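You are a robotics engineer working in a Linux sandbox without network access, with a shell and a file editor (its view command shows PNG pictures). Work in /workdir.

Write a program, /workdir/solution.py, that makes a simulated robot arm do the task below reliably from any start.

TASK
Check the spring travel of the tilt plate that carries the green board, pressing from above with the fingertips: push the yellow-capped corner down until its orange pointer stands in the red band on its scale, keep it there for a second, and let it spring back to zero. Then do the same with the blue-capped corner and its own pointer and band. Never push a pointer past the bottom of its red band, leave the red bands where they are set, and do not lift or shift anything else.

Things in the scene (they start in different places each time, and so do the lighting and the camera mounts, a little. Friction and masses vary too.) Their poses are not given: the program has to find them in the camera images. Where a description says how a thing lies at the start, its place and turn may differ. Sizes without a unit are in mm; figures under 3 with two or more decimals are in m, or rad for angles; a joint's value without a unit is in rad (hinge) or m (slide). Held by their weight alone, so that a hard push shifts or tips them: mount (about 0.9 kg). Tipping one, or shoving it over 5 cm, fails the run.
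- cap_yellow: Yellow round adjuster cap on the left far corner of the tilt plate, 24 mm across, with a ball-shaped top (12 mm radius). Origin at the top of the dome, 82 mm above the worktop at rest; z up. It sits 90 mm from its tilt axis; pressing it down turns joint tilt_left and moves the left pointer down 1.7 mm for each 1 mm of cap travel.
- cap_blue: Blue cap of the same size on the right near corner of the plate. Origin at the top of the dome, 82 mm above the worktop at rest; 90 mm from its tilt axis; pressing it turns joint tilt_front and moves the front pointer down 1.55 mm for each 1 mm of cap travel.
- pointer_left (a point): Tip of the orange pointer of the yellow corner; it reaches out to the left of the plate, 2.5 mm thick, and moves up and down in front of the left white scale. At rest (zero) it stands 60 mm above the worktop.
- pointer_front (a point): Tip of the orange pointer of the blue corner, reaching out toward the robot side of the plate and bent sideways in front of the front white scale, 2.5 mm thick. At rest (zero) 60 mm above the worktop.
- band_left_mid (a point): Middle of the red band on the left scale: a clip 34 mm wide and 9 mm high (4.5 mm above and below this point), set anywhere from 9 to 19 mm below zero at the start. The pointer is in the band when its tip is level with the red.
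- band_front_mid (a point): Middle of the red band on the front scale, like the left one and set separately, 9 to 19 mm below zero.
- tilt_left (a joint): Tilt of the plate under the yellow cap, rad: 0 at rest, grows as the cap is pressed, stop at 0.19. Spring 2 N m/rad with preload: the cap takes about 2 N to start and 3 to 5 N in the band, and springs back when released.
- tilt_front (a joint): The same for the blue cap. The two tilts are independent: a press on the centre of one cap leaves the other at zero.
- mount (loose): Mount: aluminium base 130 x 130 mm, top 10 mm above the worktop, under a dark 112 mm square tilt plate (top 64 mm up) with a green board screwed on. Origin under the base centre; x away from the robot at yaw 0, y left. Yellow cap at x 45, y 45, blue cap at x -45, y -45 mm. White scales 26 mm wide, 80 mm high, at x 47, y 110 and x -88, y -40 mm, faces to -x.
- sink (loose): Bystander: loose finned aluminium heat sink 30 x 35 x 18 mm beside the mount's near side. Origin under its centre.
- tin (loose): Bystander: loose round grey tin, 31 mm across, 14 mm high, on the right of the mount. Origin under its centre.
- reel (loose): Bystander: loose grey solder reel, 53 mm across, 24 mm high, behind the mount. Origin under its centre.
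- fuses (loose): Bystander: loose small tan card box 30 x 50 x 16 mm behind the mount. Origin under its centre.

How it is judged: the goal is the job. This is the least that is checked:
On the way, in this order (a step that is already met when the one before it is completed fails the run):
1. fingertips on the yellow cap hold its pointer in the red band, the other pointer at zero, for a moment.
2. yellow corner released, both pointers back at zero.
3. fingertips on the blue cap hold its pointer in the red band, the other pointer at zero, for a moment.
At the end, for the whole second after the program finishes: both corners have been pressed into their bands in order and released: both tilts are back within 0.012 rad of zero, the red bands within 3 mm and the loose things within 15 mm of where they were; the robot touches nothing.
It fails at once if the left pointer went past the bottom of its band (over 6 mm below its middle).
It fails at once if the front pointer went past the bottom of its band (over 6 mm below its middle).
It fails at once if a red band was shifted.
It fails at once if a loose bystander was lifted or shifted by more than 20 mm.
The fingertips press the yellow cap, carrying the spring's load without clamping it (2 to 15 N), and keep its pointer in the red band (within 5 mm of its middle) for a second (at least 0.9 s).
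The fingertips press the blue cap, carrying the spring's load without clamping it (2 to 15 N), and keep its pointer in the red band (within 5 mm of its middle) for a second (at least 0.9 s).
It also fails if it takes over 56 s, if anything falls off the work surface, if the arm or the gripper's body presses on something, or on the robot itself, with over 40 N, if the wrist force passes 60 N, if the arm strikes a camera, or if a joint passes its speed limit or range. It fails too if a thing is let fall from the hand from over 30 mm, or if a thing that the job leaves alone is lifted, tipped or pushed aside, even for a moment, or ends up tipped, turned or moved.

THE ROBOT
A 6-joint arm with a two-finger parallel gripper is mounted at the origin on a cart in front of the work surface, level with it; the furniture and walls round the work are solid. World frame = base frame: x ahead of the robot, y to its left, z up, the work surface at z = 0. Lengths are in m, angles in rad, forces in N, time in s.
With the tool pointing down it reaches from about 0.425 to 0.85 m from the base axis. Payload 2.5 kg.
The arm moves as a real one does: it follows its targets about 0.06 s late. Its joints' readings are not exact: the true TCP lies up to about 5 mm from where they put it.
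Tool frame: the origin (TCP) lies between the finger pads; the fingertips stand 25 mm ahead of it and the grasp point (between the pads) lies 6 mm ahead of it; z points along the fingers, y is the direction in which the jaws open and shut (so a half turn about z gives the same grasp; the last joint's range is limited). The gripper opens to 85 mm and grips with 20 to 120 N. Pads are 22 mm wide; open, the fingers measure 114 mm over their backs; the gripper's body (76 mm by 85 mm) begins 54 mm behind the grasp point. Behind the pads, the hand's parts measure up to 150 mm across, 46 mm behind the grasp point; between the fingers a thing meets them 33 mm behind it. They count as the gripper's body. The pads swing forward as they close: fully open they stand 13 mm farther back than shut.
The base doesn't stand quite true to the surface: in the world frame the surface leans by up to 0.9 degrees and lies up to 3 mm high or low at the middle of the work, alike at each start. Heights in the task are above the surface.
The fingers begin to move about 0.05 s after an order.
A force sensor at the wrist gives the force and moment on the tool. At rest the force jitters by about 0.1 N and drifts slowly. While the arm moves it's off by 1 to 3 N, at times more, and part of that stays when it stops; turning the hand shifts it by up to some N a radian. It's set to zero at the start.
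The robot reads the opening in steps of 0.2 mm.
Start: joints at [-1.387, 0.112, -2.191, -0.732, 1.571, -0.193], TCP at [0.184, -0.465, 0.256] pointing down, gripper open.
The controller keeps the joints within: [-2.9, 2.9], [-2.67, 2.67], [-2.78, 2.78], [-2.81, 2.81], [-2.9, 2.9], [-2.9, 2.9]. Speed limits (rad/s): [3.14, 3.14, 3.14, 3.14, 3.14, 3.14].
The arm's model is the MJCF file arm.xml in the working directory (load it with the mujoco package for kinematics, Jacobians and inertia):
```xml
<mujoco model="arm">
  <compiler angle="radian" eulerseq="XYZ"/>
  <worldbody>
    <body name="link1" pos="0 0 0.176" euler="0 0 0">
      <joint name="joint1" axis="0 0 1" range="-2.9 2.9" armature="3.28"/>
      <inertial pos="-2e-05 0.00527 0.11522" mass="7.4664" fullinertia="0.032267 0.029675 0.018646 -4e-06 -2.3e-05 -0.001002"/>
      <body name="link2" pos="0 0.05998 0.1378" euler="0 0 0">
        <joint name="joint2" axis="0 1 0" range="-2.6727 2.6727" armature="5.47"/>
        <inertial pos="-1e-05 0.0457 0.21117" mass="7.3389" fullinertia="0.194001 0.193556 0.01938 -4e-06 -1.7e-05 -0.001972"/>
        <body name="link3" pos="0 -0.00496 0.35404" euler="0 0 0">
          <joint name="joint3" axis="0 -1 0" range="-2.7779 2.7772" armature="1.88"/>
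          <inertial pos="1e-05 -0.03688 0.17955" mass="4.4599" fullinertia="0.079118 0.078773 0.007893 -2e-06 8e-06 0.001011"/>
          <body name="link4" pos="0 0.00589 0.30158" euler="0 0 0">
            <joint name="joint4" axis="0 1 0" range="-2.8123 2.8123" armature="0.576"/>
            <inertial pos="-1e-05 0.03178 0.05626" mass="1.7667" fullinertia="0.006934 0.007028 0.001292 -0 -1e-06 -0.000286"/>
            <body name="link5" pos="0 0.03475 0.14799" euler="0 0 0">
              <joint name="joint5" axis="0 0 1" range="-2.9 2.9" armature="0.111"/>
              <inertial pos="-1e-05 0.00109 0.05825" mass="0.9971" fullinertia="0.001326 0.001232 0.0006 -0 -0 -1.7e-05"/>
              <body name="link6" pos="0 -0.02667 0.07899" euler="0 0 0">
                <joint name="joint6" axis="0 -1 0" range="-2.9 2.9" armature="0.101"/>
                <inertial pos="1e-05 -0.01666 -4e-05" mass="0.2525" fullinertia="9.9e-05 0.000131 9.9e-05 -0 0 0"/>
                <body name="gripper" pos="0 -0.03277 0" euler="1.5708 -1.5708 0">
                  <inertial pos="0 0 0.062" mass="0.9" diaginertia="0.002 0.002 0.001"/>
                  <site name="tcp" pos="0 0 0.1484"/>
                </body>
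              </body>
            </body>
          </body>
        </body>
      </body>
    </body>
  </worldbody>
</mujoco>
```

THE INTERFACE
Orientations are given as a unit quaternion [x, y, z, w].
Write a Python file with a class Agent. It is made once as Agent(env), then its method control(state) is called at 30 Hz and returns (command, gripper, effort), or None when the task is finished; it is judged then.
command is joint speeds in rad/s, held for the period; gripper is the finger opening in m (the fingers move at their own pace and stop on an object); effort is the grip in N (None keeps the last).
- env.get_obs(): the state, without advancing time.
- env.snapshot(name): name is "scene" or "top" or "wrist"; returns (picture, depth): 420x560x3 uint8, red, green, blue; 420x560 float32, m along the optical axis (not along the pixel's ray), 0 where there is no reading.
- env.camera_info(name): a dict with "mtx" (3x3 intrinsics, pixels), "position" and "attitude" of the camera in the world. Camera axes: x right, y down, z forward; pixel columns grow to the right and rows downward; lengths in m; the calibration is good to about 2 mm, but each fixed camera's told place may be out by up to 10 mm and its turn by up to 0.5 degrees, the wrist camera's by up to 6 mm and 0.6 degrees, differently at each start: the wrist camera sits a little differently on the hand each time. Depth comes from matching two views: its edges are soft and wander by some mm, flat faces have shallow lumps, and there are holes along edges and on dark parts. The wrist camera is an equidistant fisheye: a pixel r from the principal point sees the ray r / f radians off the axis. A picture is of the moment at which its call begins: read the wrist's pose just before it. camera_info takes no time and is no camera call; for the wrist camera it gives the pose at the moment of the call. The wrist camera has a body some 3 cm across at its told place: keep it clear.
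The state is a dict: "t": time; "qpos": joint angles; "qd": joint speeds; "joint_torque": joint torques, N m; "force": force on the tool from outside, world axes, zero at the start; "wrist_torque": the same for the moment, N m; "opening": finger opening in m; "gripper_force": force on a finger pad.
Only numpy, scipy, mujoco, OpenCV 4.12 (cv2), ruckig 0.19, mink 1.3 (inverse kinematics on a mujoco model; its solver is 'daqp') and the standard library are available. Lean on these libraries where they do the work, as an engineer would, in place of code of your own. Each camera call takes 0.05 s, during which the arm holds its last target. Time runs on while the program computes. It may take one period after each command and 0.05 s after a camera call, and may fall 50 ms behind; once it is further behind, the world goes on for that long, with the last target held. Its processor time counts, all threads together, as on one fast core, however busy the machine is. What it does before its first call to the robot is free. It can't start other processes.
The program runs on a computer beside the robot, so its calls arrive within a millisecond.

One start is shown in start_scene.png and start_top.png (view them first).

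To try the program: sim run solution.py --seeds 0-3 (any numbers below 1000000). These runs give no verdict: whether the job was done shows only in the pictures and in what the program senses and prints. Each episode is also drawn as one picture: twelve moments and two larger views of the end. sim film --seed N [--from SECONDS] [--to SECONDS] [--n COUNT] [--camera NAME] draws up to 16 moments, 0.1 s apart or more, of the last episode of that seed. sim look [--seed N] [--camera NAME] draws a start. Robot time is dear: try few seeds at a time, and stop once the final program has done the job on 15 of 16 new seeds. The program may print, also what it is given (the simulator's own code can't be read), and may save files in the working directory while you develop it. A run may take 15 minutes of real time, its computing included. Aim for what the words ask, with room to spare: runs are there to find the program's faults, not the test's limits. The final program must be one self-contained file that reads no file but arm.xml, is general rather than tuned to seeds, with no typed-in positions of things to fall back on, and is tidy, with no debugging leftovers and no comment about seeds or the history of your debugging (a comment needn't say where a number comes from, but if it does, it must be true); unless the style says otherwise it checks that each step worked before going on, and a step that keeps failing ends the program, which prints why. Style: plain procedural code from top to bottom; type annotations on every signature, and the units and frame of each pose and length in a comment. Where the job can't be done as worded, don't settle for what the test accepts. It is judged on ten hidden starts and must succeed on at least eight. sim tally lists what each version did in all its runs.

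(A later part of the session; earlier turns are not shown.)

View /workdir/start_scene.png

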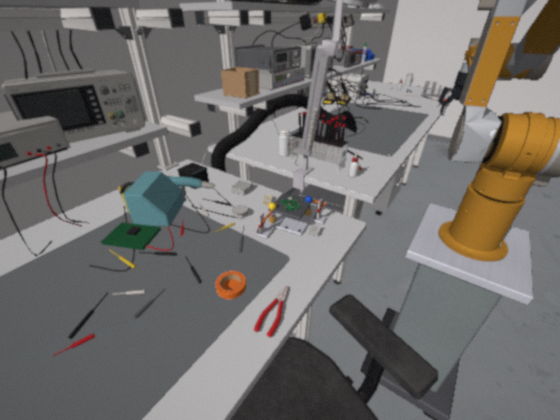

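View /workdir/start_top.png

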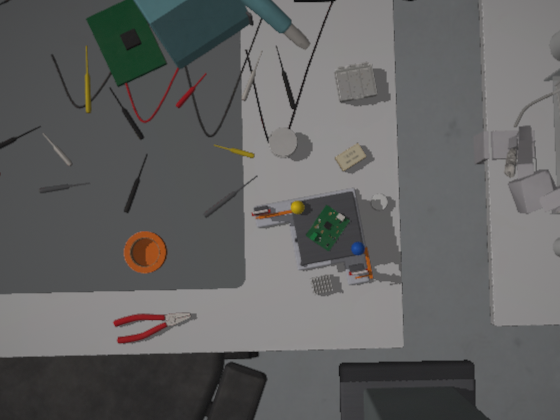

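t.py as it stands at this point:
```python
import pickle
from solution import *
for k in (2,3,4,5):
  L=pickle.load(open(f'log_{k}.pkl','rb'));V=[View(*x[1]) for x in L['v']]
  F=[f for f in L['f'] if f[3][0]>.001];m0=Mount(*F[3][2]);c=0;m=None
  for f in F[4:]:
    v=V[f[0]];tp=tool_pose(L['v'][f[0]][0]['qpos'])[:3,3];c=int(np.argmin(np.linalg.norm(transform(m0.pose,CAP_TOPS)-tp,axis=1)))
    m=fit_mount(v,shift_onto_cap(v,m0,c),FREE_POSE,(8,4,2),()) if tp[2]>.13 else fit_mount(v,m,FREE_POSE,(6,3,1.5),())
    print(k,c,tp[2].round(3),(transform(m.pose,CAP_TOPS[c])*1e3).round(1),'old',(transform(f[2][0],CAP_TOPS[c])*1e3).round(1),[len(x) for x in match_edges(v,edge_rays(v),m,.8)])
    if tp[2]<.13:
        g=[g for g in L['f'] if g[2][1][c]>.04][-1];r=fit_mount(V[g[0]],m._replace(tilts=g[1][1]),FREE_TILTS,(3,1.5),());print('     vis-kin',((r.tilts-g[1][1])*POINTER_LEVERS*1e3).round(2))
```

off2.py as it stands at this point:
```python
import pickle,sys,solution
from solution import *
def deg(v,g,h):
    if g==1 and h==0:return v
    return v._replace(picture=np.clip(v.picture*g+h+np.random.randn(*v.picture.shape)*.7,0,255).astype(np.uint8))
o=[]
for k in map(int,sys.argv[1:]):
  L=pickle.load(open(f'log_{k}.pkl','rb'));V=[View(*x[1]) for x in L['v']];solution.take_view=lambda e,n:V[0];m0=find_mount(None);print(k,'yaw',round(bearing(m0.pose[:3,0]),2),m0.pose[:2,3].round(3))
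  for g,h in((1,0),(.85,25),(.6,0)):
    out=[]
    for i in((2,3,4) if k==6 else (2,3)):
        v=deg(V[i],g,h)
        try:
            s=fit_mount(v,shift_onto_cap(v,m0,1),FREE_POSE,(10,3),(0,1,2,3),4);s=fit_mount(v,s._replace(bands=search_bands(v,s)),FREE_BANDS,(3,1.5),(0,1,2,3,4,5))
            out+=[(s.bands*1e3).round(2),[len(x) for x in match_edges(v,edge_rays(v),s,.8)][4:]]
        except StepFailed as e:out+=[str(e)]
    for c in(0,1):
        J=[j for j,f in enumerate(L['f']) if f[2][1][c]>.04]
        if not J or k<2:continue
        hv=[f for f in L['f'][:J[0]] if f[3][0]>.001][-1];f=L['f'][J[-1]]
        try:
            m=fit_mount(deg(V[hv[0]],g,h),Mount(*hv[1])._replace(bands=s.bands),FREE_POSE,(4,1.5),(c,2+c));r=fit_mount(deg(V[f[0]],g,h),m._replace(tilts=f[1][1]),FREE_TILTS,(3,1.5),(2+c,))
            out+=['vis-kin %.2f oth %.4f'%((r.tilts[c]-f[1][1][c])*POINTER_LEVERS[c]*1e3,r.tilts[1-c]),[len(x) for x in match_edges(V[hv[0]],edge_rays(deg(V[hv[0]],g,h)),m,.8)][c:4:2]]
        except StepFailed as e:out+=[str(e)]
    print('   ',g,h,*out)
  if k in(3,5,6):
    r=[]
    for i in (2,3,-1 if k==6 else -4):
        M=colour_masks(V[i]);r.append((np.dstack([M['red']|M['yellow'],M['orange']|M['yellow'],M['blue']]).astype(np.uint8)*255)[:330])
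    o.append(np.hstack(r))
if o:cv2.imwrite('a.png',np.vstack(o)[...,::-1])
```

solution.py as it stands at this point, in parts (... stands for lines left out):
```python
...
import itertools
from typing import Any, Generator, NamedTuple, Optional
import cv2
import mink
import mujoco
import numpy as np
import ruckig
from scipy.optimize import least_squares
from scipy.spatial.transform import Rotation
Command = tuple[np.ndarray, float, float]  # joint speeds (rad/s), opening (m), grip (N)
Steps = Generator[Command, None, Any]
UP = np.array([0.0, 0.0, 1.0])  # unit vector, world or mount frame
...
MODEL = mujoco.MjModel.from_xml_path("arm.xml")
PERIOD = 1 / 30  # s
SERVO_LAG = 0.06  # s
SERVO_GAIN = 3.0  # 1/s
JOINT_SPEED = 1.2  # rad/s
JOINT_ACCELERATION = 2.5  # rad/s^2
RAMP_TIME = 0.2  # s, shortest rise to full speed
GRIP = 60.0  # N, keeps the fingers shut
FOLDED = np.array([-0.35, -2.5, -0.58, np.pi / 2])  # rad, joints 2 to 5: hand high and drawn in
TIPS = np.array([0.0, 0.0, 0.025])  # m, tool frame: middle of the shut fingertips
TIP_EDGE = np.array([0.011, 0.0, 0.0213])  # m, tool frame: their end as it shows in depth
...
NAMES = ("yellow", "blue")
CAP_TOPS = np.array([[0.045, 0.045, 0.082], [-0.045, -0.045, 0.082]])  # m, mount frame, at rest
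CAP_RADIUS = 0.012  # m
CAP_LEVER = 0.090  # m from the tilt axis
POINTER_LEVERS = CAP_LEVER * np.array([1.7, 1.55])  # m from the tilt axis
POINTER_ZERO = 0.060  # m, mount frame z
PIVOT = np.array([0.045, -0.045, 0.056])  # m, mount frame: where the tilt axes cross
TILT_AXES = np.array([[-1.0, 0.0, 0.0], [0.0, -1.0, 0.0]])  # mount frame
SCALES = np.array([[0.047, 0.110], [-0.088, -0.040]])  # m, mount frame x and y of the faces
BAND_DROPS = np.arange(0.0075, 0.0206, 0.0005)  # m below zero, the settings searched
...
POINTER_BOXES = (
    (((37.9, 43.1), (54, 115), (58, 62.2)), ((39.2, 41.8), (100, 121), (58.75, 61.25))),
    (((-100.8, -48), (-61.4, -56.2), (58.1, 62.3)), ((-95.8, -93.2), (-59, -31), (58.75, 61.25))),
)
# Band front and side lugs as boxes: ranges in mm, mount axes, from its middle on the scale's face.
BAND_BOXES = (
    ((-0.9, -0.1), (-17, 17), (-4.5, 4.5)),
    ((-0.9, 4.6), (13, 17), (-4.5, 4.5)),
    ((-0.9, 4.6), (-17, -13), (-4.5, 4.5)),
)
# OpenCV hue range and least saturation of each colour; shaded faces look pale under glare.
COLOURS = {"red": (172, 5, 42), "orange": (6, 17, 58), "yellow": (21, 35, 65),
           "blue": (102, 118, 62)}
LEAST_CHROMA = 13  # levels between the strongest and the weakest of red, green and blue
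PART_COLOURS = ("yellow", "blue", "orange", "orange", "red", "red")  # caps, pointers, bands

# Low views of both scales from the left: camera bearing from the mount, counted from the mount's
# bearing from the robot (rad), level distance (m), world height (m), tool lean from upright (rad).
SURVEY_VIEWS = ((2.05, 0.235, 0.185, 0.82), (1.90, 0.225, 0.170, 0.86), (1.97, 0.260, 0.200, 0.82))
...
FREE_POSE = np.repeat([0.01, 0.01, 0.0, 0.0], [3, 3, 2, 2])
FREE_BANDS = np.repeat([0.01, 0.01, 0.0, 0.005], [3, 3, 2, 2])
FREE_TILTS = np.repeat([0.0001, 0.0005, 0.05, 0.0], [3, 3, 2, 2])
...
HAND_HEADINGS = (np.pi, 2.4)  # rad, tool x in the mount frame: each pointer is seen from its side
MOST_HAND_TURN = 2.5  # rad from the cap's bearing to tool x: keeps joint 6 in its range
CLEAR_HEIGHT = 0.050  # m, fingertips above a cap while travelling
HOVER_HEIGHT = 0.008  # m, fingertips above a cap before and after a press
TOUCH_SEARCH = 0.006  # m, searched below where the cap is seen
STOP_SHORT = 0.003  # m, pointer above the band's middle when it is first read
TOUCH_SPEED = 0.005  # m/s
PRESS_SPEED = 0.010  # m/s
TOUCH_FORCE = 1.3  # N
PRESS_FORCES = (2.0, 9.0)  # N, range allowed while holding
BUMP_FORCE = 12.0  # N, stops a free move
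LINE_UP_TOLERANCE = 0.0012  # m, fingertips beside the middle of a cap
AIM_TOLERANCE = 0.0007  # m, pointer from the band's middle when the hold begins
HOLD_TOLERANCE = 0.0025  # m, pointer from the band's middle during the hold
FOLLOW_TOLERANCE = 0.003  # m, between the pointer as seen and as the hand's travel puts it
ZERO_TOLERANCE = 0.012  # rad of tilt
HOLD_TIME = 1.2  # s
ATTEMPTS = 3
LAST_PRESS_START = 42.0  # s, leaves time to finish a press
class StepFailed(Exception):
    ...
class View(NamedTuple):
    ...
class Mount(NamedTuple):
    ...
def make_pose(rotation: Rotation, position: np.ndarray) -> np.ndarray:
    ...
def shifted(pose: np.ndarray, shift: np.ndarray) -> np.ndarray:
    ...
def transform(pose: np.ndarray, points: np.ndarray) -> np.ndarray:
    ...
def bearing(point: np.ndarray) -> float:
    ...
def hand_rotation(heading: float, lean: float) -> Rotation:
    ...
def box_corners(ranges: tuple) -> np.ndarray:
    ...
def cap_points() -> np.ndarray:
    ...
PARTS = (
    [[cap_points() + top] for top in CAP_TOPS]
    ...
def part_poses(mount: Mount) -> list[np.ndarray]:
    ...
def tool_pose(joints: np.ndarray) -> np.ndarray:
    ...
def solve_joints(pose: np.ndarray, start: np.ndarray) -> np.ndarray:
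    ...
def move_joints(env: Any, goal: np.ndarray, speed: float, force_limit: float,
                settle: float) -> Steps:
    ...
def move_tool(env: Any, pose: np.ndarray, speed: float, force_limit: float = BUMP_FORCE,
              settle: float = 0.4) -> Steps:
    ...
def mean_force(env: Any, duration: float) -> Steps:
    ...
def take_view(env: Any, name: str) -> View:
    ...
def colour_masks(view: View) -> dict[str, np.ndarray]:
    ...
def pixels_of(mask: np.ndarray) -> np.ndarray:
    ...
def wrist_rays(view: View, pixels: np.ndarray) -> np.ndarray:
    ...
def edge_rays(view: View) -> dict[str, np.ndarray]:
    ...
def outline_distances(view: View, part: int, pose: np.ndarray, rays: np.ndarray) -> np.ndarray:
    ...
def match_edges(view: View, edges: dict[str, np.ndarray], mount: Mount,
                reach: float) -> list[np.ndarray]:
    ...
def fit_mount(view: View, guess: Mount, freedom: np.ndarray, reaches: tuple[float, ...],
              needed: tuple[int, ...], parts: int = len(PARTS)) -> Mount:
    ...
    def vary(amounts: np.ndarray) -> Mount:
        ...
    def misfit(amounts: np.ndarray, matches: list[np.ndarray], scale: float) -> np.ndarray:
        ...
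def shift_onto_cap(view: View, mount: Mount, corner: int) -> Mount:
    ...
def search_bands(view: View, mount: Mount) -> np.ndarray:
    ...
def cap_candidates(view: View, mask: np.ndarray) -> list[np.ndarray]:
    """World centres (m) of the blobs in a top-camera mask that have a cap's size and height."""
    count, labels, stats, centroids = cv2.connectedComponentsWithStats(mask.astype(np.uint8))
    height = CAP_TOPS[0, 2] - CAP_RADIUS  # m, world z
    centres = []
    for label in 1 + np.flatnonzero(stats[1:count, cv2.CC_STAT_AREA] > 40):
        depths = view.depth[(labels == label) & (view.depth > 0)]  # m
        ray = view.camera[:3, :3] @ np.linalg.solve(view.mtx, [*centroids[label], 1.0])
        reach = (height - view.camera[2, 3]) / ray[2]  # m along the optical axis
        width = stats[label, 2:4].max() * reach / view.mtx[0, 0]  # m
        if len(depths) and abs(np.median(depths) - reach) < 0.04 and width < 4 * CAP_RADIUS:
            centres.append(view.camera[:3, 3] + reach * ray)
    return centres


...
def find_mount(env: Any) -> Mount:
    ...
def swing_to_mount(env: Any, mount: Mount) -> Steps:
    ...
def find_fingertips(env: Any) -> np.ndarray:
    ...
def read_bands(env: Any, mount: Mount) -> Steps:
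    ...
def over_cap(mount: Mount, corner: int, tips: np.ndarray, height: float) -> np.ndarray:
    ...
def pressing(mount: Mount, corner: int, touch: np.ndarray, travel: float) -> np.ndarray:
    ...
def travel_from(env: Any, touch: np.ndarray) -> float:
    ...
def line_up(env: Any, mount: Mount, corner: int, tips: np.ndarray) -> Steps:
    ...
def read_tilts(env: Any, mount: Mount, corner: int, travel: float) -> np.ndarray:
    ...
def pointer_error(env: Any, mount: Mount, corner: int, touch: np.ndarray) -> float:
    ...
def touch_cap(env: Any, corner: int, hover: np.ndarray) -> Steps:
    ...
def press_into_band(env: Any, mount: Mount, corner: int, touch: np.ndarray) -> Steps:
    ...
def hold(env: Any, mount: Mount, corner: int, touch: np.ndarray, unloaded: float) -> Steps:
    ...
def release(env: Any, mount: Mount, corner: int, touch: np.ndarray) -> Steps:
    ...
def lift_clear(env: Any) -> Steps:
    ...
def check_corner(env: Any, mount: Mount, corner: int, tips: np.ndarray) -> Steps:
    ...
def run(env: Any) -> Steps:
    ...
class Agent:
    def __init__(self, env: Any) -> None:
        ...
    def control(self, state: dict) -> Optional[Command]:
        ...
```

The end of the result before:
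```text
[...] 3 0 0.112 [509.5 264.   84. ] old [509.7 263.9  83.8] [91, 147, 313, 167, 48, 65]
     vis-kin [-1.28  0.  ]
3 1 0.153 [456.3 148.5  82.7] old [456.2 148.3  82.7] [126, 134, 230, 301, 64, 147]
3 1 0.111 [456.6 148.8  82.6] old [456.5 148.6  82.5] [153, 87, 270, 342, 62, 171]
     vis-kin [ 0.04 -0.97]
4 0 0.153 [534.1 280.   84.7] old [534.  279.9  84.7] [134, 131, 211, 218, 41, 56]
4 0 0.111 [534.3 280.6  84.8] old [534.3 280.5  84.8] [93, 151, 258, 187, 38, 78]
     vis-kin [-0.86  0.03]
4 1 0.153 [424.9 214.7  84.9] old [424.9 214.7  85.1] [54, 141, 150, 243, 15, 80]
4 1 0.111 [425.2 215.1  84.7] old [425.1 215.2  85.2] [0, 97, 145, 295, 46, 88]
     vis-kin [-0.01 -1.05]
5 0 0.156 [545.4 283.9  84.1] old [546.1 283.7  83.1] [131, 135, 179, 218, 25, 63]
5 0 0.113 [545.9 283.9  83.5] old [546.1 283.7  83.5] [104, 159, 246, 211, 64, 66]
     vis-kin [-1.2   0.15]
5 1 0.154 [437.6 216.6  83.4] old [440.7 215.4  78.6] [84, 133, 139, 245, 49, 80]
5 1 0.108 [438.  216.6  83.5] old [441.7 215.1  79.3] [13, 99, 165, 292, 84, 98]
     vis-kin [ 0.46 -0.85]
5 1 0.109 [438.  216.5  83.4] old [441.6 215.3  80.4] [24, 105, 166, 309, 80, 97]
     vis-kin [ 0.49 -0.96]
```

```bash
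cd /workdir; sim run solution.py --seeds 200-207 | grep -v 'printed\|released\|drawn'
```

```text
seed 200: ran (33.18 s, 0.15 s of it while the program computed)
  peaks (forces smoothed over 0.04 s; joint_speed as a share of its limit): {'wrist_N': 5.62, 'joint_speed': 0.38}
    bands: left 9.5 mm, front 12.0 mm below zero
    yellow: held 1.4 s with 3.6 N, pointer 0.1 mm from the band's middle
    blue: held 1.4 s with 3.6 N, pointer 0.2 mm from the band's middle
    done: both corners checked
seed 201: ran (1.65 s)
  peaks (forces smoothed over 0.04 s; joint_speed as a share of its limit): {'wrist_N': 0.3, 'joint_speed': 0.0}
    stopped: the top camera does not see both caps
seed 202: ran (34.36 s, 0.19 s of it while the program computed)
  peaks (forces smoothed over 0.04 s; joint_speed as a share of its limit): {'wrist_N': 5.74, 'joint_speed': 0.38}
    bands: left 10.3 mm, front 16.3 mm below zero
    yellow: held 1.5 s with 3.8 N, pointer 0.2 mm from the band's middle
    blue: held 1.4 s with 4.9 N, pointer 0.4 mm from the band's middle
    done: both corners checked
seed 203: ran (33.96 s, 0.23 s of it while the program computed)
  peaks (forces smoothed over 0.04 s; joint_speed as a share of its limit): {'wrist_N': 6.9, 'joint_speed': 0.38}
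    bands: left 16.6 mm, front 11.1 mm below zero
    yellow: held 1.5 s with 4.8 N, pointer 0.3 mm from the band's middle
    blue: held 1.4 s with 4.6 N, pointer 0.5 mm from the band's middle
    done: both corners checked
seed 204: ran (34.03 s, 0.19 s of it while the program computed)
  peaks (forces smoothed over 0.04 s; joint_speed as a share of its limit): {'wrist_N': 5.11, 'joint_speed': 0.38}
    bands: left 11.0 mm, front 18.9 mm below zero
    yellow: held 1.4 s with 3.5 N, pointer 0.1 mm from the band's middle
    blue: held 1.4 s with 4.7 N, pointer 0.1 mm from the band's middle
    done: both corners checked
seed 205: ran (33.73 s, 0.1 s of it while the program computed)
  peaks (forces smoothed over 0.04 s; joint_speed as a share of its limit): {'wrist_N': 6.31, 'joint_speed': 0.38}
    bands: left 10.8 mm, front 13.0 mm below zero
    yellow: held 1.4 s with 3.8 N, pointer 0.0 mm from the band's middle
    blue: held 1.4 s with 4.7 N, pointer 0.3 mm from the band's middle
    done: both corners checked
seed 206: ran (34.73 s, 0.19 s of it while the program computed)
  peaks (forces smoothed over 0.04 s; joint_speed as a share of its limit): {'wrist_N': 5.34, 'joint_speed': 0.38}
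    bands: left 15.4 mm, front 18.8 mm below zero
    yellow: held 1.4 s with 4.4 N, pointer 0.2 mm from the band's middle
    blue: held 1.4 s with 5.1 N, pointer 0.4 mm from the band's middle
    done: both corners checked
seed 207: ran (34.38 s, 0.24 s of it while the program computed)
  peaks (forces smoothed over 0.04 s; joint_speed as a share of its limit): {'wrist_N': 6.12, 'joint_speed': 0.38}
    bands: left 11.3 mm, front 15.2 mm below zero
    yellow: held 1.4 s with 3.8 N, pointer 0.0 mm from the band's middle
    blue: held 1.5 s with 4.8 N, pointer 0.3 mm from the band's middle
    done: both corners checked
8 run
```

```bash
cd /workdir; cat solution.py tail.txt > dev.py; sim run dev.py --seeds 201 | tail -4
cat > t.py <<'E'
import pickle
from solution import *
o=[]
for k in range(8):
  L=pickle.load(open(f'log_{k}.pkl','rb'));v=View(*L['v'][0][1]);M=colour_masks(v);C=[cap_candidates(v,M[n]) for n in NAMES]
  print(k,[np.round(c,3).tolist() for c in C],[round(np.linalg.norm(a-b),4) for a in C[0] for b in C[1]])
  for n in NAMES:
    c,l,s,ce=cv2.connectedComponentsWithStats(M[n].astype(np.uint8));print('   ',n,[(s[i].tolist(),int((v.depth[l==i]>0).sum())) for i in range(1,c) if s[i,4]>30 and s[i,0]>265 and s[i,1]>165])
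cv2.imwrite('a.png',cv2.resize(np.hstack([v.picture,np.dstack([M['red']|M['yellow'],M['orange']|M['yellow'],M['blue']]).astype(np.uint8)*255]),None,fx=1.8,fy=1.8,interpolation=0)[...,::-1])
E
python t.py
```

View /workdir/a.png

```text
    stopped: the top camera does not see both caps
     log 7
seed 201 drawn, picture: /workdir/pics/film_31_201.png
1 run
0 [[[0.562, 0.272, 0.07]], [[0.484, 0.171, 0.07]]] [np.float64(0.1275)]
    yellow [([298, 183, 13, 13, 135], 135)]
    blue [([357, 226, 13, 14, 134], 133)]
1 [[[0.561, 0.28, 0.07]], [[0.457, 0.209, 0.07]]] [np.float64(0.1261)]
    yellow [([292, 195, 13, 13, 141], 140)]
    blue [([336, 254, 13, 14, 139], 135)]
2 [[[0.581, 0.275, 0.07]], [[0.475, 0.204, 0.07]]] [np.float64(0.1274)]
    yellow [([299, 176, 13, 13, 137], 136)]
    blue [([341, 235, 14, 13, 141], 139)]
3 [[[0.504, 0.284, 0.07]], [[0.452, 0.168, 0.07]]] [np.float64(0.1264)]
    yellow [([294, 207, 14, 13, 145], 134)]
    blue [([362, 235, 13, 14, 145], 118)]
4 [[[0.539, 0.283, 0.07]], [[0.43, 0.218, 0.07]]] [np.float64(0.1268)]
    yellow [([303, 209, 13, 13, 140], 140)]
    blue [([340, 271, 14, 14, 143], 136)]
5 [[[0.541, 0.274, 0.07]], [[0.434, 0.206, 0.07]]] [np.float64(0.1268)]
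    yellow [([280, 198, 13, 14, 140], 138)]
    blue [([319, 260, 13, 13, 137], 136)]
6 [[[0.52, 0.287, 0.07]], [[0.462, 0.175, 0.07]]] [np.float64(0.126)]
    yellow [([294, 221, 13, 13, 136], 135)]
    blue [([358, 254, 13, 13, 140], 140)]
7 [[], [[0.487, 0.201, 0.07]]] []
    yellow [([349, 250, 6, 30, 53], 52)]
    blue [([336, 244, 13, 13, 133], 131)]
```

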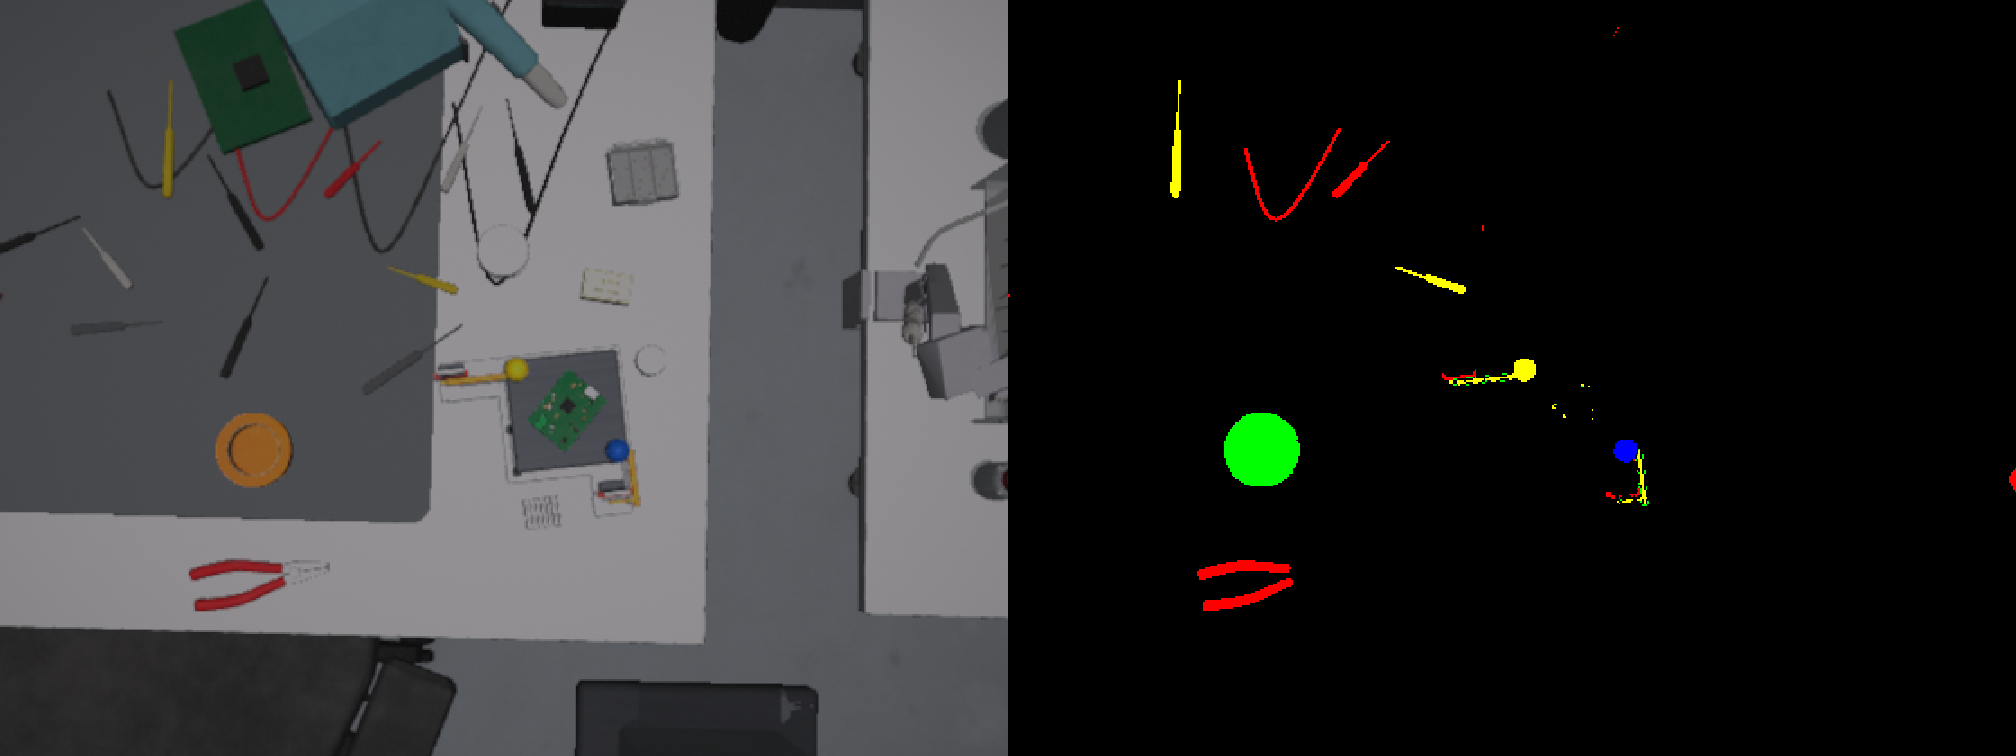

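```bash
cd /workdir; python - <<'E'
s=open('solution.py').read()
a="    count, labels, stats, centroids = cv2.connectedComponentsWithStats(mask.astype(np.uint8))\n"
assert a in s
s=s.replace(a,'''    # Opening strips off the thin pointers, which look yellow in strong light.
    disc = cv2.getStructuringElement(cv2.MORPH_ELLIPSE, (7, 7))
    blobs = cv2.morphologyEx(mask.astype(np.uint8), cv2.MORPH_OPEN, disc)
    count, labels, stats, centroids = cv2.connectedComponentsWithStats(blobs)
''')
open('solution.py','w').write(s)
E
cat solution.py tail.txt > dev.py; sim run dev.py --seeds 201
cat > t2.py <<'E'
import pickle
from solution import *
L=pickle.load(open('log_8.pkl','rb'));r=[]
for i in (2,min(5,len(L['v'])-2),-1):
    v=View(*L['v'][i][1]);M=colour_masks(v)
    r.append(np.vstack([v.picture[:330],(np.dstack([M['red']|M['yellow'],M['orange']|M['yellow'],M['blue']]).astype(np.uint8)*255)[:330]]))
    h=cv2.cvtColor(v.picture,cv2.COLOR_RGB2HSV);m=(h[...,1]>90)&(h[...,0]<40)&(v.depth<.33)&(v.depth>0);print([(i,int(n),int(np.median(h[m&(h[...,0]==i),2]))) for i,n in enumerate(np.bincount(h[m,0])) if n>15])
cv2.imwrite('a.png',np.hstack(r)[...,::-1])
E
python t2.py
```

View /workdir/a.png

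```text
seed 201: ran (33.66 s, 0.16 s of it while the program computed)
  peaks (forces smoothed over 0.04 s; joint_speed as a share of its limit): {'wrist_N': 5.66, 'joint_speed': 0.38}
  printed:
     tips [ 1.5 -1.2 24. ]
    bands: left 17.1 mm, front 10.1 mm below zero
      t 14.4 vis -3.94 kin -2.95 other 0.0005 touchgap 1.41 [-0.3  2.2]
      t 15.5 vis -0.34 kin +0.91 other 0.0011 touchgap 1.41 [-0.3  2.5]
      t 15.9 vis -0.34 kin +0.91 other 0.0010 touchgap 1.41 [-0.3  2.5]
      t 16.3 vis -0.07 kin +1.22 other 0.0009 touchgap 1.41 [-0.3  2.5]
      t 16.6 vis -0.13 kin +1.19 other 0.0007 touchgap 1.41 [-0.3  2.5]
      t 17.0 vis -0.12 kin +1.20 other 0.0008 touchgap 1.41 [-0.3  2.5]
    yellow: held 1.5 s with 4.9 N, pointer 0.1 mm from the band's middle
    yellow: released, both pointers back at zero
      t 26.4 vis -3.78 kin -3.18 other -0.0003 touchgap 1.70 [-1.2  0.1]
      t 27.6 vis +0.34 kin +0.79 other 0.0003 touchgap 1.70 [-1.9  0.1]
      t 27.9 vis +0.32 kin +0.78 other 0.0003 touchgap 1.70 [-1.9  0.1]
      t 28.3 vis +0.46 kin +1.02 other 0.0001 touchgap 1.70 [-1.9  0.1]
      t 28.6 vis +0.44 kin +1.03 other 0.0000 touchgap 1.70 [-1.9  0.1]
      t 29.0 vis +0.34 kin +1.05 other 0.0004 touchgap 1.70 [-1.9  0. ]
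    blue: held 1.4 s with 3.7 N, pointer 0.3 mm from the band's middle
    blue: released, both pointers back at zero
    done: both corners checked
     log 8
seed 201 drawn, picture: /workdir/pics/film_32_201.png
1 run
[(0, 206, 97), (1, 343, 102), (2, 63, 107), (9, 23, 115), (10, 45, 114), (11, 83, 114), (12, 318, 116), (13, 175, 197), (14, 189, 206), (15, 26, 172), (17, 18, 111), (18, 165, 109), (19, 616, 104), (20, 328, 104), (23, 86, 121), (24, 422, 138), (25, 337, 148), (26, 41, 205), (27, 19, 206)]
[(0, 190, 139), (1, 185, 168), (2, 51, 79), (9, 45, 91), (10, 130, 80), (11, 711, 78), (12, 1383, 157), (13, 1799, 198), (14, 309, 193), (15, 263, 185), (16, 230, 200), (17, 212, 209), (18, 96, 208), (19, 123, 84), (20, 119, 81), (23, 153, 113), (24, 851, 128), (25, 530, 160), (26, 27, 83)]
[(0, 100, 69), (1, 301, 77), (2, 101, 69), (9, 16, 81), (10, 67, 64), (11, 229, 79), (12, 1012, 135), (13, 268, 98), (14, 129, 149), (15, 108, 153), (16, 419, 179), (17, 36, 147), (18, 37, 77), (19, 163, 83), (20, 164, 73), (23, 154, 95), (24, 557, 149), (25, 373, 142), (26, 79, 151), (27, 51, 181), (28, 53, 181), (29, 118, 181), (30, 104, 181)]
```

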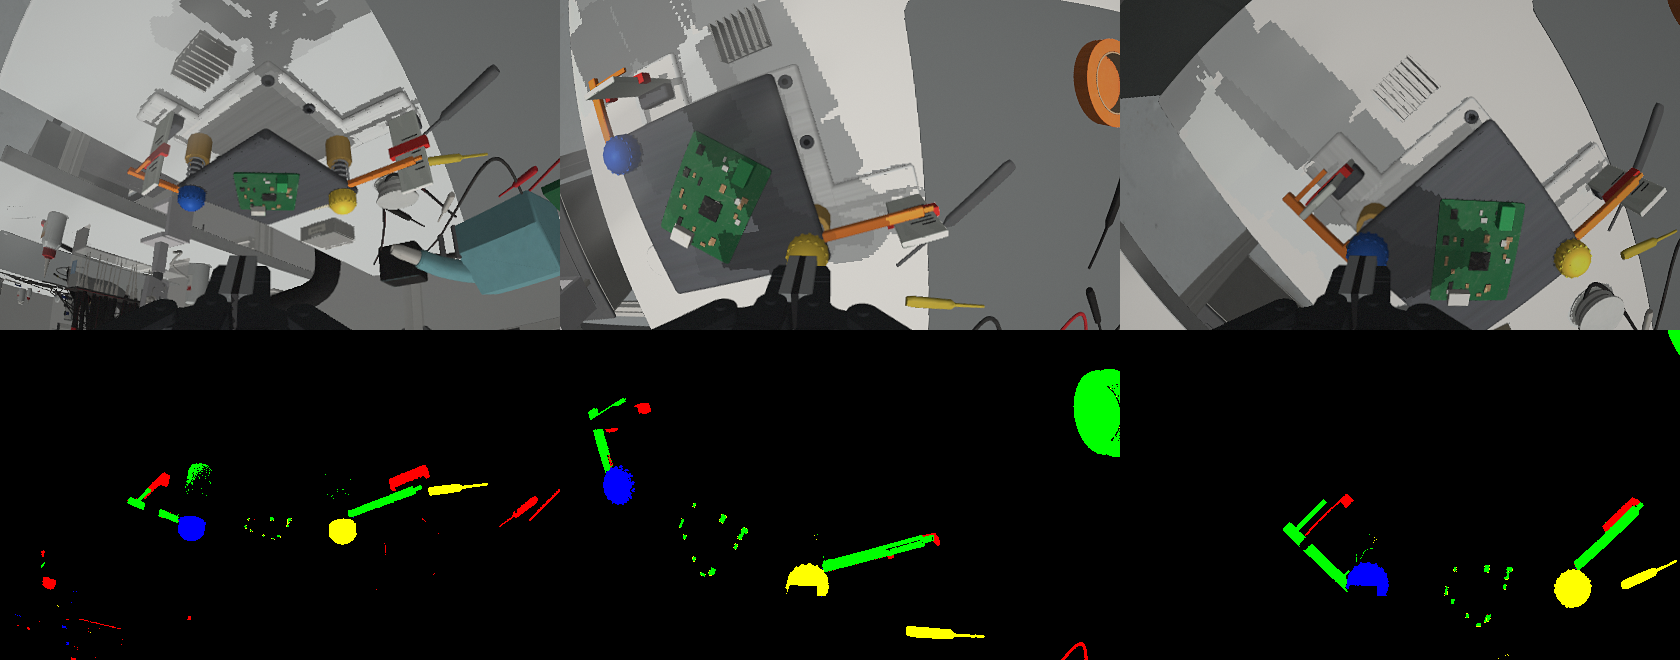

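```bash
cd /workdir; sed -i 's/"orange": (6, 17, 58)/"orange": (6, 21, 58)/' solution.py; sed -i 's/FREE_POSE,(4,1.5)/FREE_POSE,(6,3,1.5)/' off2.py; OMP_NUM_THREADS=1 python off2.py 0 1 2 3 4 5 6 8
```

```text
0 yaw 0.13 [0.523 0.222]
    1 0 [ 9.14 19.11] [92, 95] [ 9.1  19.17] [110, 80]
    0.85 25 [ 9.14 19.11] [90, 94] [ 9.11 19.2 ] [110, 83]
    0.6 0 [ 9.21 19.12] [73, 81] [ 9.09 19.13] [98, 67]
1 yaw -0.18 [0.509 0.244]
    1 0 [12.07 13.52] [84, 90] [12.11 13.45] [97, 103]
    0.85 25 [12.06 13.54] [82, 90] [12.11 13.45] [99, 102]
    0.6 0 [12.08 13.53] [79, 85] [12.09 13.45] [89, 103]
2 yaw -0.19 [0.528 0.24 ]
    1 0 [12.56 14.35] [95, 111] [12.58 14.32] [115, 106] vis-kin -0.95 oth 0.0010 [95, 236] vis-kin -1.05 oth -0.0002 [87, 302]
    0.85 25 [12.55 14.37] [94, 106] [12.58 14.36] [117, 102] vis-kin -0.94 oth 0.0009 [95, 226] vis-kin -1.01 oth -0.0003 [83, 301]
    0.6 0 [12.51 14.42] [92, 92] [12.58 14.32] [112, 101] vis-kin -0.98 oth 0.0010 [94, 234] vis-kin -1.07 oth -0.0002 [82, 305]
3 yaw 0.37 [0.478 0.226]
    1 0 [16.56 12.  ] [141, 66] [16.48 11.98] [146, 76] vis-kin -1.47 oth 0.0003 [92, 317] vis-kin -0.93 oth -0.0007 [87, 342]
    0.85 25 [16.61 11.95] [141, 67] [16.53 11.91] [152, 78] vis-kin -1.41 oth -0.0002 [86, 317] vis-kin -0.87 oth -0.0008 [87, 345]
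    0.6 0 [16.54 11.94] [113, 66] [16.54 12.  ] [146, 72] vis-kin -1.42 oth 0.0002 [96, 314] vis-kin -0.89 oth -0.0007 [92, 342]
4 yaw -0.25 [0.484 0.25 ]
    1 0 [ 9.42 10.51] [66, 80] [ 9.39 10.41] [81, 111] vis-kin -0.84 oth 0.0004 [93, 258] vis-kin -0.97 oth 0.0001 [97, 294]
    0.85 25 [ 9.42 10.52] [67, 79] [ 9.37 10.45] [81, 110] vis-kin -0.85 oth 0.0004 [97, 249] vis-kin -1.00 oth 0.0001 [93, 296]
    0.6 0 [ 9.45 10.53] [62, 79] [ 9.36 10.4 ] [81, 114] vis-kin -0.86 oth 0.0004 [98, 257] vis-kin -0.96 oth 0.0003 [99, 296]
5 yaw -0.22 [0.488 0.24 ]
    1 0 [18.99 18.94] [114, 124] [19.15 18.98] [132, 138] vis-kin -1.65 oth 0.0009 [101, 253] vis-kin -1.21 oth 0.0018 [107, 308]
    0.85 25 [19.04 19.16] [112, 125] [19.13 19.07] [137, 137] vis-kin -1.67 oth 0.0011 [97, 269] vis-kin -1.55 oth 0.0001 [81, 212]
    0.6 0 [18.98 19.04] [116, 124] [19.03 18.98] [121, 126] vis-kin -1.71 oth 0.0010 [99, 257] vis-kin -1.90 oth -0.0002 [106, 205]
6 yaw 0.31 [0.491 0.231]
    1 0 [11.15  9.93] [100, 71] [11.1   9.72] [117, 70] [11.19  9.98] [93, 61]
    0.85 25 [11.13  9.92] [101, 67] [11.1   9.64] [118, 72] [10.96 10.11] [89, 61]
    0.6 0 [10.98  9.9 ] [98, 68] [11.    9.57] [111, 71] [10.89  9.95] [71, 61]
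8 yaw 0.13 [0.526 0.252]
    1 0 [17.09 10.11] [135, 77] [17.15 10.07] [150, 70] vis-kin -1.30 oth 0.0010 [101, 282] vis-kin -0.71 oth 0.0005 [91, 348]
    0.85 25 [17.08 10.1 ] [137, 78] [17.16 10.06] [150, 69] vis-kin -1.26 oth 0.0004 [95, 288] vis-kin -0.75 oth 0.0003 [94, 350]
    0.6 0 [17.12 10.  ] [115, 73] [17.15 10.05] [130, 64] vis-kin -1.26 oth 0.0008 [100, 284] vis-kin -0.76 oth 0.0006 [97, 352]
```

```bash
cd /workdir; sim run solution.py --seeds 300-307 | tee r1.txt | grep -v 'printed\|released\|drawn'
```

```text
seed 300: ran (34.7 s, 0.27 s of it while the program computed)
  peaks (forces smoothed over 0.04 s; joint_speed as a share of its limit): {'wrist_N': 6.19, 'joint_speed': 0.38}
    bands: left 17.0 mm, front 15.8 mm below zero
    yellow: held 1.4 s with 4.7 N, pointer 0.5 mm from the band's middle
    blue: held 1.4 s with 4.6 N, pointer 0.1 mm from the band's middle
    done: both corners checked
seed 301: ran (33.88 s, 0.25 s of it while the program computed)
  peaks (forces smoothed over 0.04 s; joint_speed as a share of its limit): {'wrist_N': 7.12, 'joint_speed': 0.38}
    bands: left 13.3 mm, front 10.6 mm below zero
    yellow: held 1.4 s with 4.1 N, pointer 0.1 mm from the band's middle
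    blue: held 1.4 s with 4.6 N, pointer 0.5 mm from the band's middle
    done: both corners checked
seed 302: ran (34.18 s, 0.28 s of it while the program computed)
  peaks (forces smoothed over 0.04 s; joint_speed as a share of its limit): {'wrist_N': 5.04, 'joint_speed': 0.38}
    bands: left 12.8 mm, front 15.9 mm below zero
    yellow: held 1.4 s with 3.9 N, pointer 0.5 mm from the band's middle
    blue: held 1.4 s with 4.6 N, pointer 0.3 mm from the band's middle
    done: both corners checked
seed 303: ran (33.71 s, 0.14 s of it while the program computed)
  peaks (forces smoothed over 0.04 s; joint_speed as a share of its limit): {'wrist_N': 5.45, 'joint_speed': 0.38}
    bands: left 11.6 mm, front 15.0 mm below zero
    yellow: held 1.4 s with 3.9 N, pointer 0.1 mm from the band's middle
    blue: held 1.4 s with 3.9 N, pointer 0.1 mm from the band's middle
    done: both corners checked
seed 304: ran (33.67 s, 0.28 s of it while the program computed)
  peaks (forces smoothed over 0.04 s; joint_speed as a share of its limit): {'wrist_N': 5.03, 'joint_speed': 0.38}
    bands: left 9.9 mm, front 15.6 mm below zero
    yellow: held 1.4 s with 3.7 N, pointer 0.5 mm from the band's middle
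    blue: held 1.4 s with 4.6 N, pointer 0.3 mm from the band's middle
    done: both corners checked
seed 305: ran (34.02 s, 0.22 s of it while the program computed)
  peaks (forces smoothed over 0.04 s; joint_speed as a share of its limit): {'wrist_N': 5.53, 'joint_speed': 0.38}
    bands: left 15.6 mm, front 18.0 mm below zero
    yellow: held 1.4 s with 4.6 N, pointer 0.2 mm from the band's middle
    blue: held 1.4 s with 5.0 N, pointer 0.5 mm from the band's middle
    done: both corners checked
seed 306: ran (33.86 s, 0.19 s of it while the program computed)
  peaks (forces smoothed over 0.04 s; joint_speed as a share of its limit): {'wrist_N': 5.66, 'joint_speed': 0.38}
    bands: left 10.4 mm, front 17.2 mm below zero
    yellow: held 1.4 s with 3.3 N, pointer 0.4 mm from the band's middle
    blue: held 1.4 s with 4.9 N, pointer 0.2 mm from the band's middle
    done: both corners checked
seed 307: ran (33.79 s, 0.19 s of it while the program computed)
  peaks (forces smoothed over 0.04 s; joint_speed as a share of its limit): {'wrist_N': 5.58, 'joint_speed': 0.38}
    bands: left 16.1 mm, front 9.9 mm below zero
    yellow: held 1.4 s with 4.8 N, pointer 0.3 mm from the band's middle
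    blue: held 1.4 s with 3.4 N, pointer 0.2 mm from the band's middle
    done: both corners checked
8 run
```

```bash
cd /workdir; sim run solution.py --seeds 308-315 | tee r2.txt | grep -v 'printed\|released\|drawn'; sim film --seed 305 --from 13 --to 32 --n 12 --camera wrist; sim tally; grep 301 r1.txt | tail -1
```

```text
seed 308: ran (33.1 s, 0.27 s of it while the program computed)
  peaks (forces smoothed over 0.04 s; joint_speed as a share of its limit): {'wrist_N': 5.38, 'joint_speed': 0.38}
    bands: left 13.3 mm, front 10.0 mm below zero
    yellow: held 1.4 s with 4.2 N, pointer 0.3 mm from the band's middle
    blue: held 1.4 s with 3.9 N, pointer 0.5 mm from the band's middle
    done: both corners checked
seed 309: ran (34.08 s, 0.41 s of it while the program computed)
  peaks (forces smoothed over 0.04 s; joint_speed as a share of its limit): {'wrist_N': 7.54, 'joint_speed': 0.38}
    bands: left 16.9 mm, front 12.6 mm below zero
    yellow: held 1.4 s with 5.0 N, pointer 0.1 mm from the band's middle
    blue: held 1.5 s with 5.0 N, pointer 0.6 mm from the band's middle
    done: both corners checked
seed 310: ran (34.2 s, 0.3 s of it while the program computed)
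  peaks (forces smoothed over 0.04 s; joint_speed as a share of its limit): {'wrist_N': 5.71, 'joint_speed': 0.38}
    bands: left 13.7 mm, front 15.4 mm below zero
    yellow: held 1.4 s with 4.3 N, pointer 0.1 mm from the band's middle
    blue: held 1.4 s with 4.6 N, pointer 0.4 mm from the band's middle
    done: both corners checked
seed 311: ran (34.28 s, 0.28 s of it while the program computed)
  peaks (forces smoothed over 0.04 s; joint_speed as a share of its limit): {'wrist_N': 5.82, 'joint_speed': 0.38}
    bands: left 13.5 mm, front 16.3 mm below zero
    yellow: held 1.4 s with 4.4 N, pointer 0.1 mm from the band's middle
    blue: held 1.5 s with 4.8 N, pointer 0.3 mm from the band's middle
    done: both corners checked
seed 312: ran (34.63 s, 0.26 s of it while the program computed)
  peaks (forces smoothed over 0.04 s; joint_speed as a share of its limit): {'wrist_N': 5.06, 'joint_speed': 0.38}
    bands: left 15.6 mm, front 14.2 mm below zero
    yellow: held 1.4 s with 4.5 N, pointer 0.0 mm from the band's middle
    blue: held 1.4 s with 4.4 N, pointer 0.3 mm from the band's middle
    done: both corners checked
seed 313: ran (34.75 s, 0.25 s of it while the program computed)
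  peaks (forces smoothed over 0.04 s; joint_speed as a share of its limit): {'wrist_N': 6.24, 'joint_speed': 0.38}
    bands: left 18.8 mm, front 18.9 mm below zero
    yellow: held 1.4 s with 5.3 N, pointer 0.2 mm from the band's middle
    blue: held 1.5 s with 4.9 N, pointer 0.4 mm from the band's middle
    done: both corners checked
seed 314: ran (33.9 s, 0.17 s of it while the program computed)
  peaks (forces smoothed over 0.04 s; joint_speed as a share of its limit): {'wrist_N': 5.48, 'joint_speed': 0.38}
    bands: left 11.1 mm, front 16.9 mm below zero
    yellow: held 1.4 s with 4.0 N, pointer 0.6 mm from the band's middle
    blue: held 1.4 s with 4.7 N, pointer 0.4 mm from the band's middle
    done: both corners checked
seed 315: ran (35.18 s, 0.15 s of it while the program computed)
  peaks (forces smoothed over 0.04 s; joint_speed as a share of its limit): {'wrist_N': 5.72, 'joint_speed': 0.38}
    bands: left 18.8 mm, front 19.4 mm below zero
    yellow: held 1.4 s with 5.2 N, pointer 0.5 mm from the band's middle
    blue: held 1.4 s with 4.5 N, pointer 0.1 mm from the band's middle
    done: both corners checked
8 run
picture: /workdir/pics/part_0_305.png
version 1, probe0.py: 4 runs, on seeds 0-3; peak wrist force 0 N, highest fall 0 mm, largest shift of a thing to be left alone 0 mm
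version 2, probe1.py: 2 runs, on seeds 1-2; peak wrist force 2 N, highest fall 0 mm, largest shift of a thing to be left alone 0 mm
version 3, probe2.py: 3 runs, on seeds 3-5; peak wrist force 2 N, highest fall 0 mm, largest shift of a thing to be left alone 0 mm
version 4, dev.py: 2 runs, on seeds 3-4; peak wrist force 8 N, highest fall 0 mm, largest shift of a thing to be left alone 0 mm
version 5, dev.py: 3 runs, on seeds 0-2; peak wrist force 6 N, highest fall 0 mm, largest shift of a thing to be left alone 0 mm
version 6, solution.py: 6 runs, on seeds 100-105; peak wrist force 8 N, highest fall 0 mm, largest shift of a thing to be left alone 0 mm
version 7, dev.py: 2 runs, on seeds 100,103; peak wrist force 6 N, highest fall 0 mm, largest shift of a thing to be left alone 0 mm
version 8, solution.py: 8 runs, on seeds 200-207; peak wrist force 7 N, highest fall 0 mm, largest shift of a thing to be left alone 0 mm
version 9, dev.py: 1 runs, on seeds 201; peak wrist force 0 N, highest fall 0 mm, largest shift of a thing to be left alone 0 mm
version 10, dev.py: 1 runs, on seeds 201; peak wrist force 6 N, highest fall 0 mm, largest shift of a thing to be left alone 0 mm
version 11, solution.py as it stands: 16 runs, on seeds 300-315; peak wrist force 8 N, highest fall 0 mm, largest shift of a thing to be left alone 0 mm
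seed 301 drawn, picture: /workdir/pics/film_40_301.png
```

View /workdir/pics/part_0_305.png

View /workdir/pics/film_40_301.png

```bash
cd /workdir; grep -c released r1.txt r2.txt; grep -c 'failed\|stopped' r1.txt r2.txt; mkdir -p scratch; mv *.pkl *.txt a.png b.png w?.png probe*.py v?.py t.py t2.py off*.py cal.py ana.py dev.py scratch/; ls; grep -n 'lambda\|pickle\|seed\|open(' solution.py; wc -l solution.py
```

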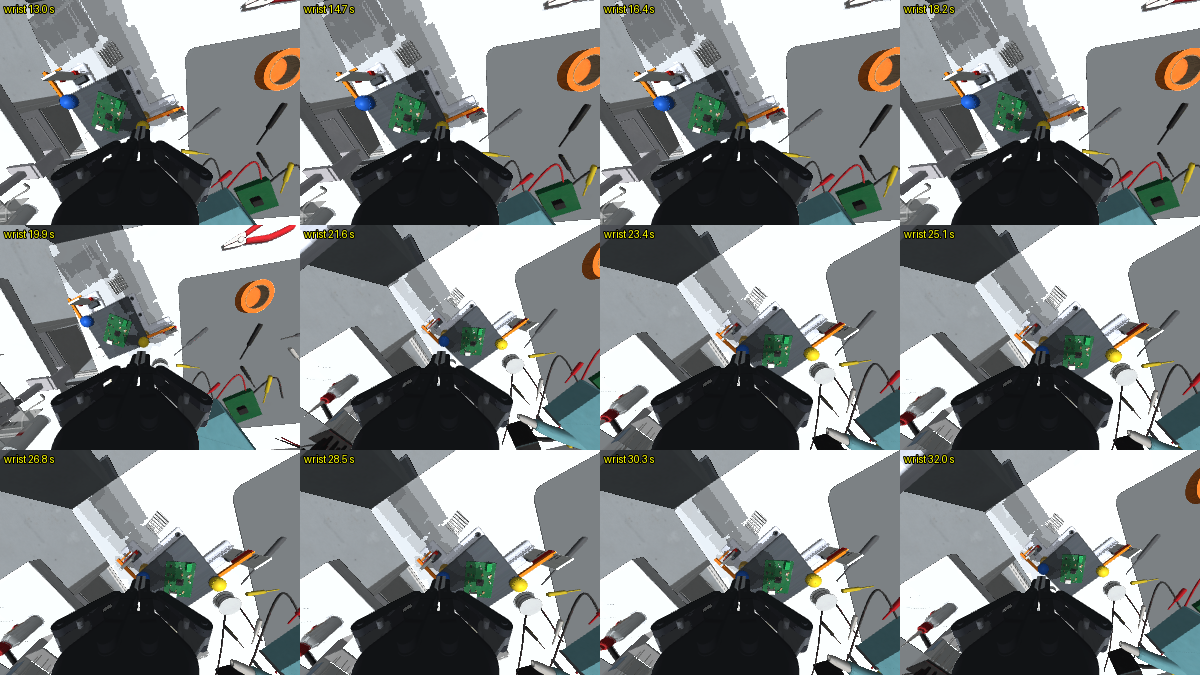

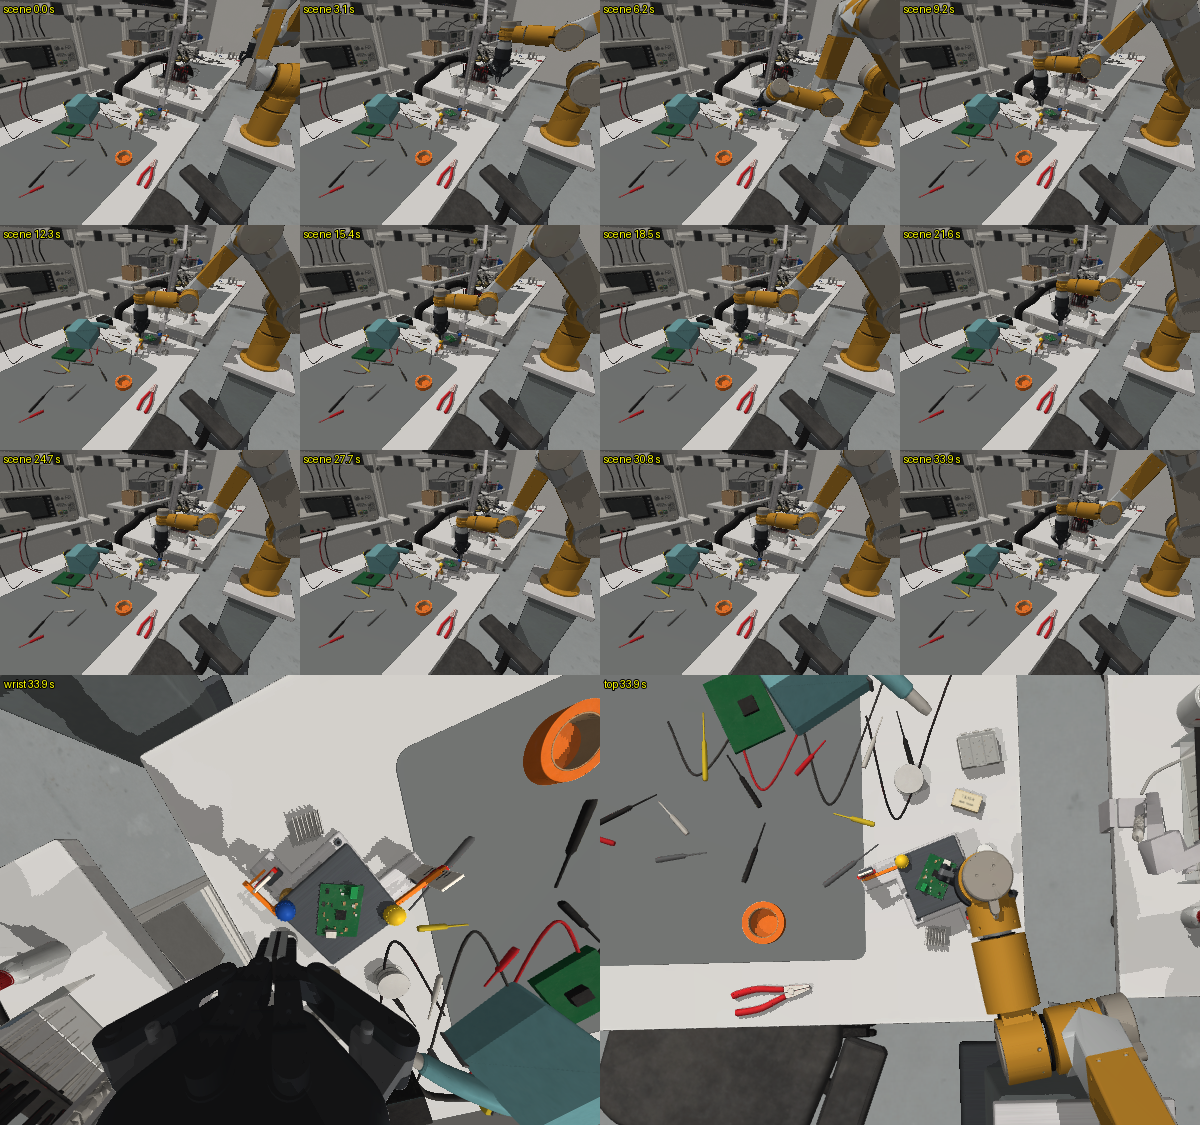

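```text
r1.txt:16
r2.txt:16
r1.txt:0
r2.txt:0
arm.xml
pics
scratch
solution.py
start_scene.png
start_top.png
649 solution.py
```

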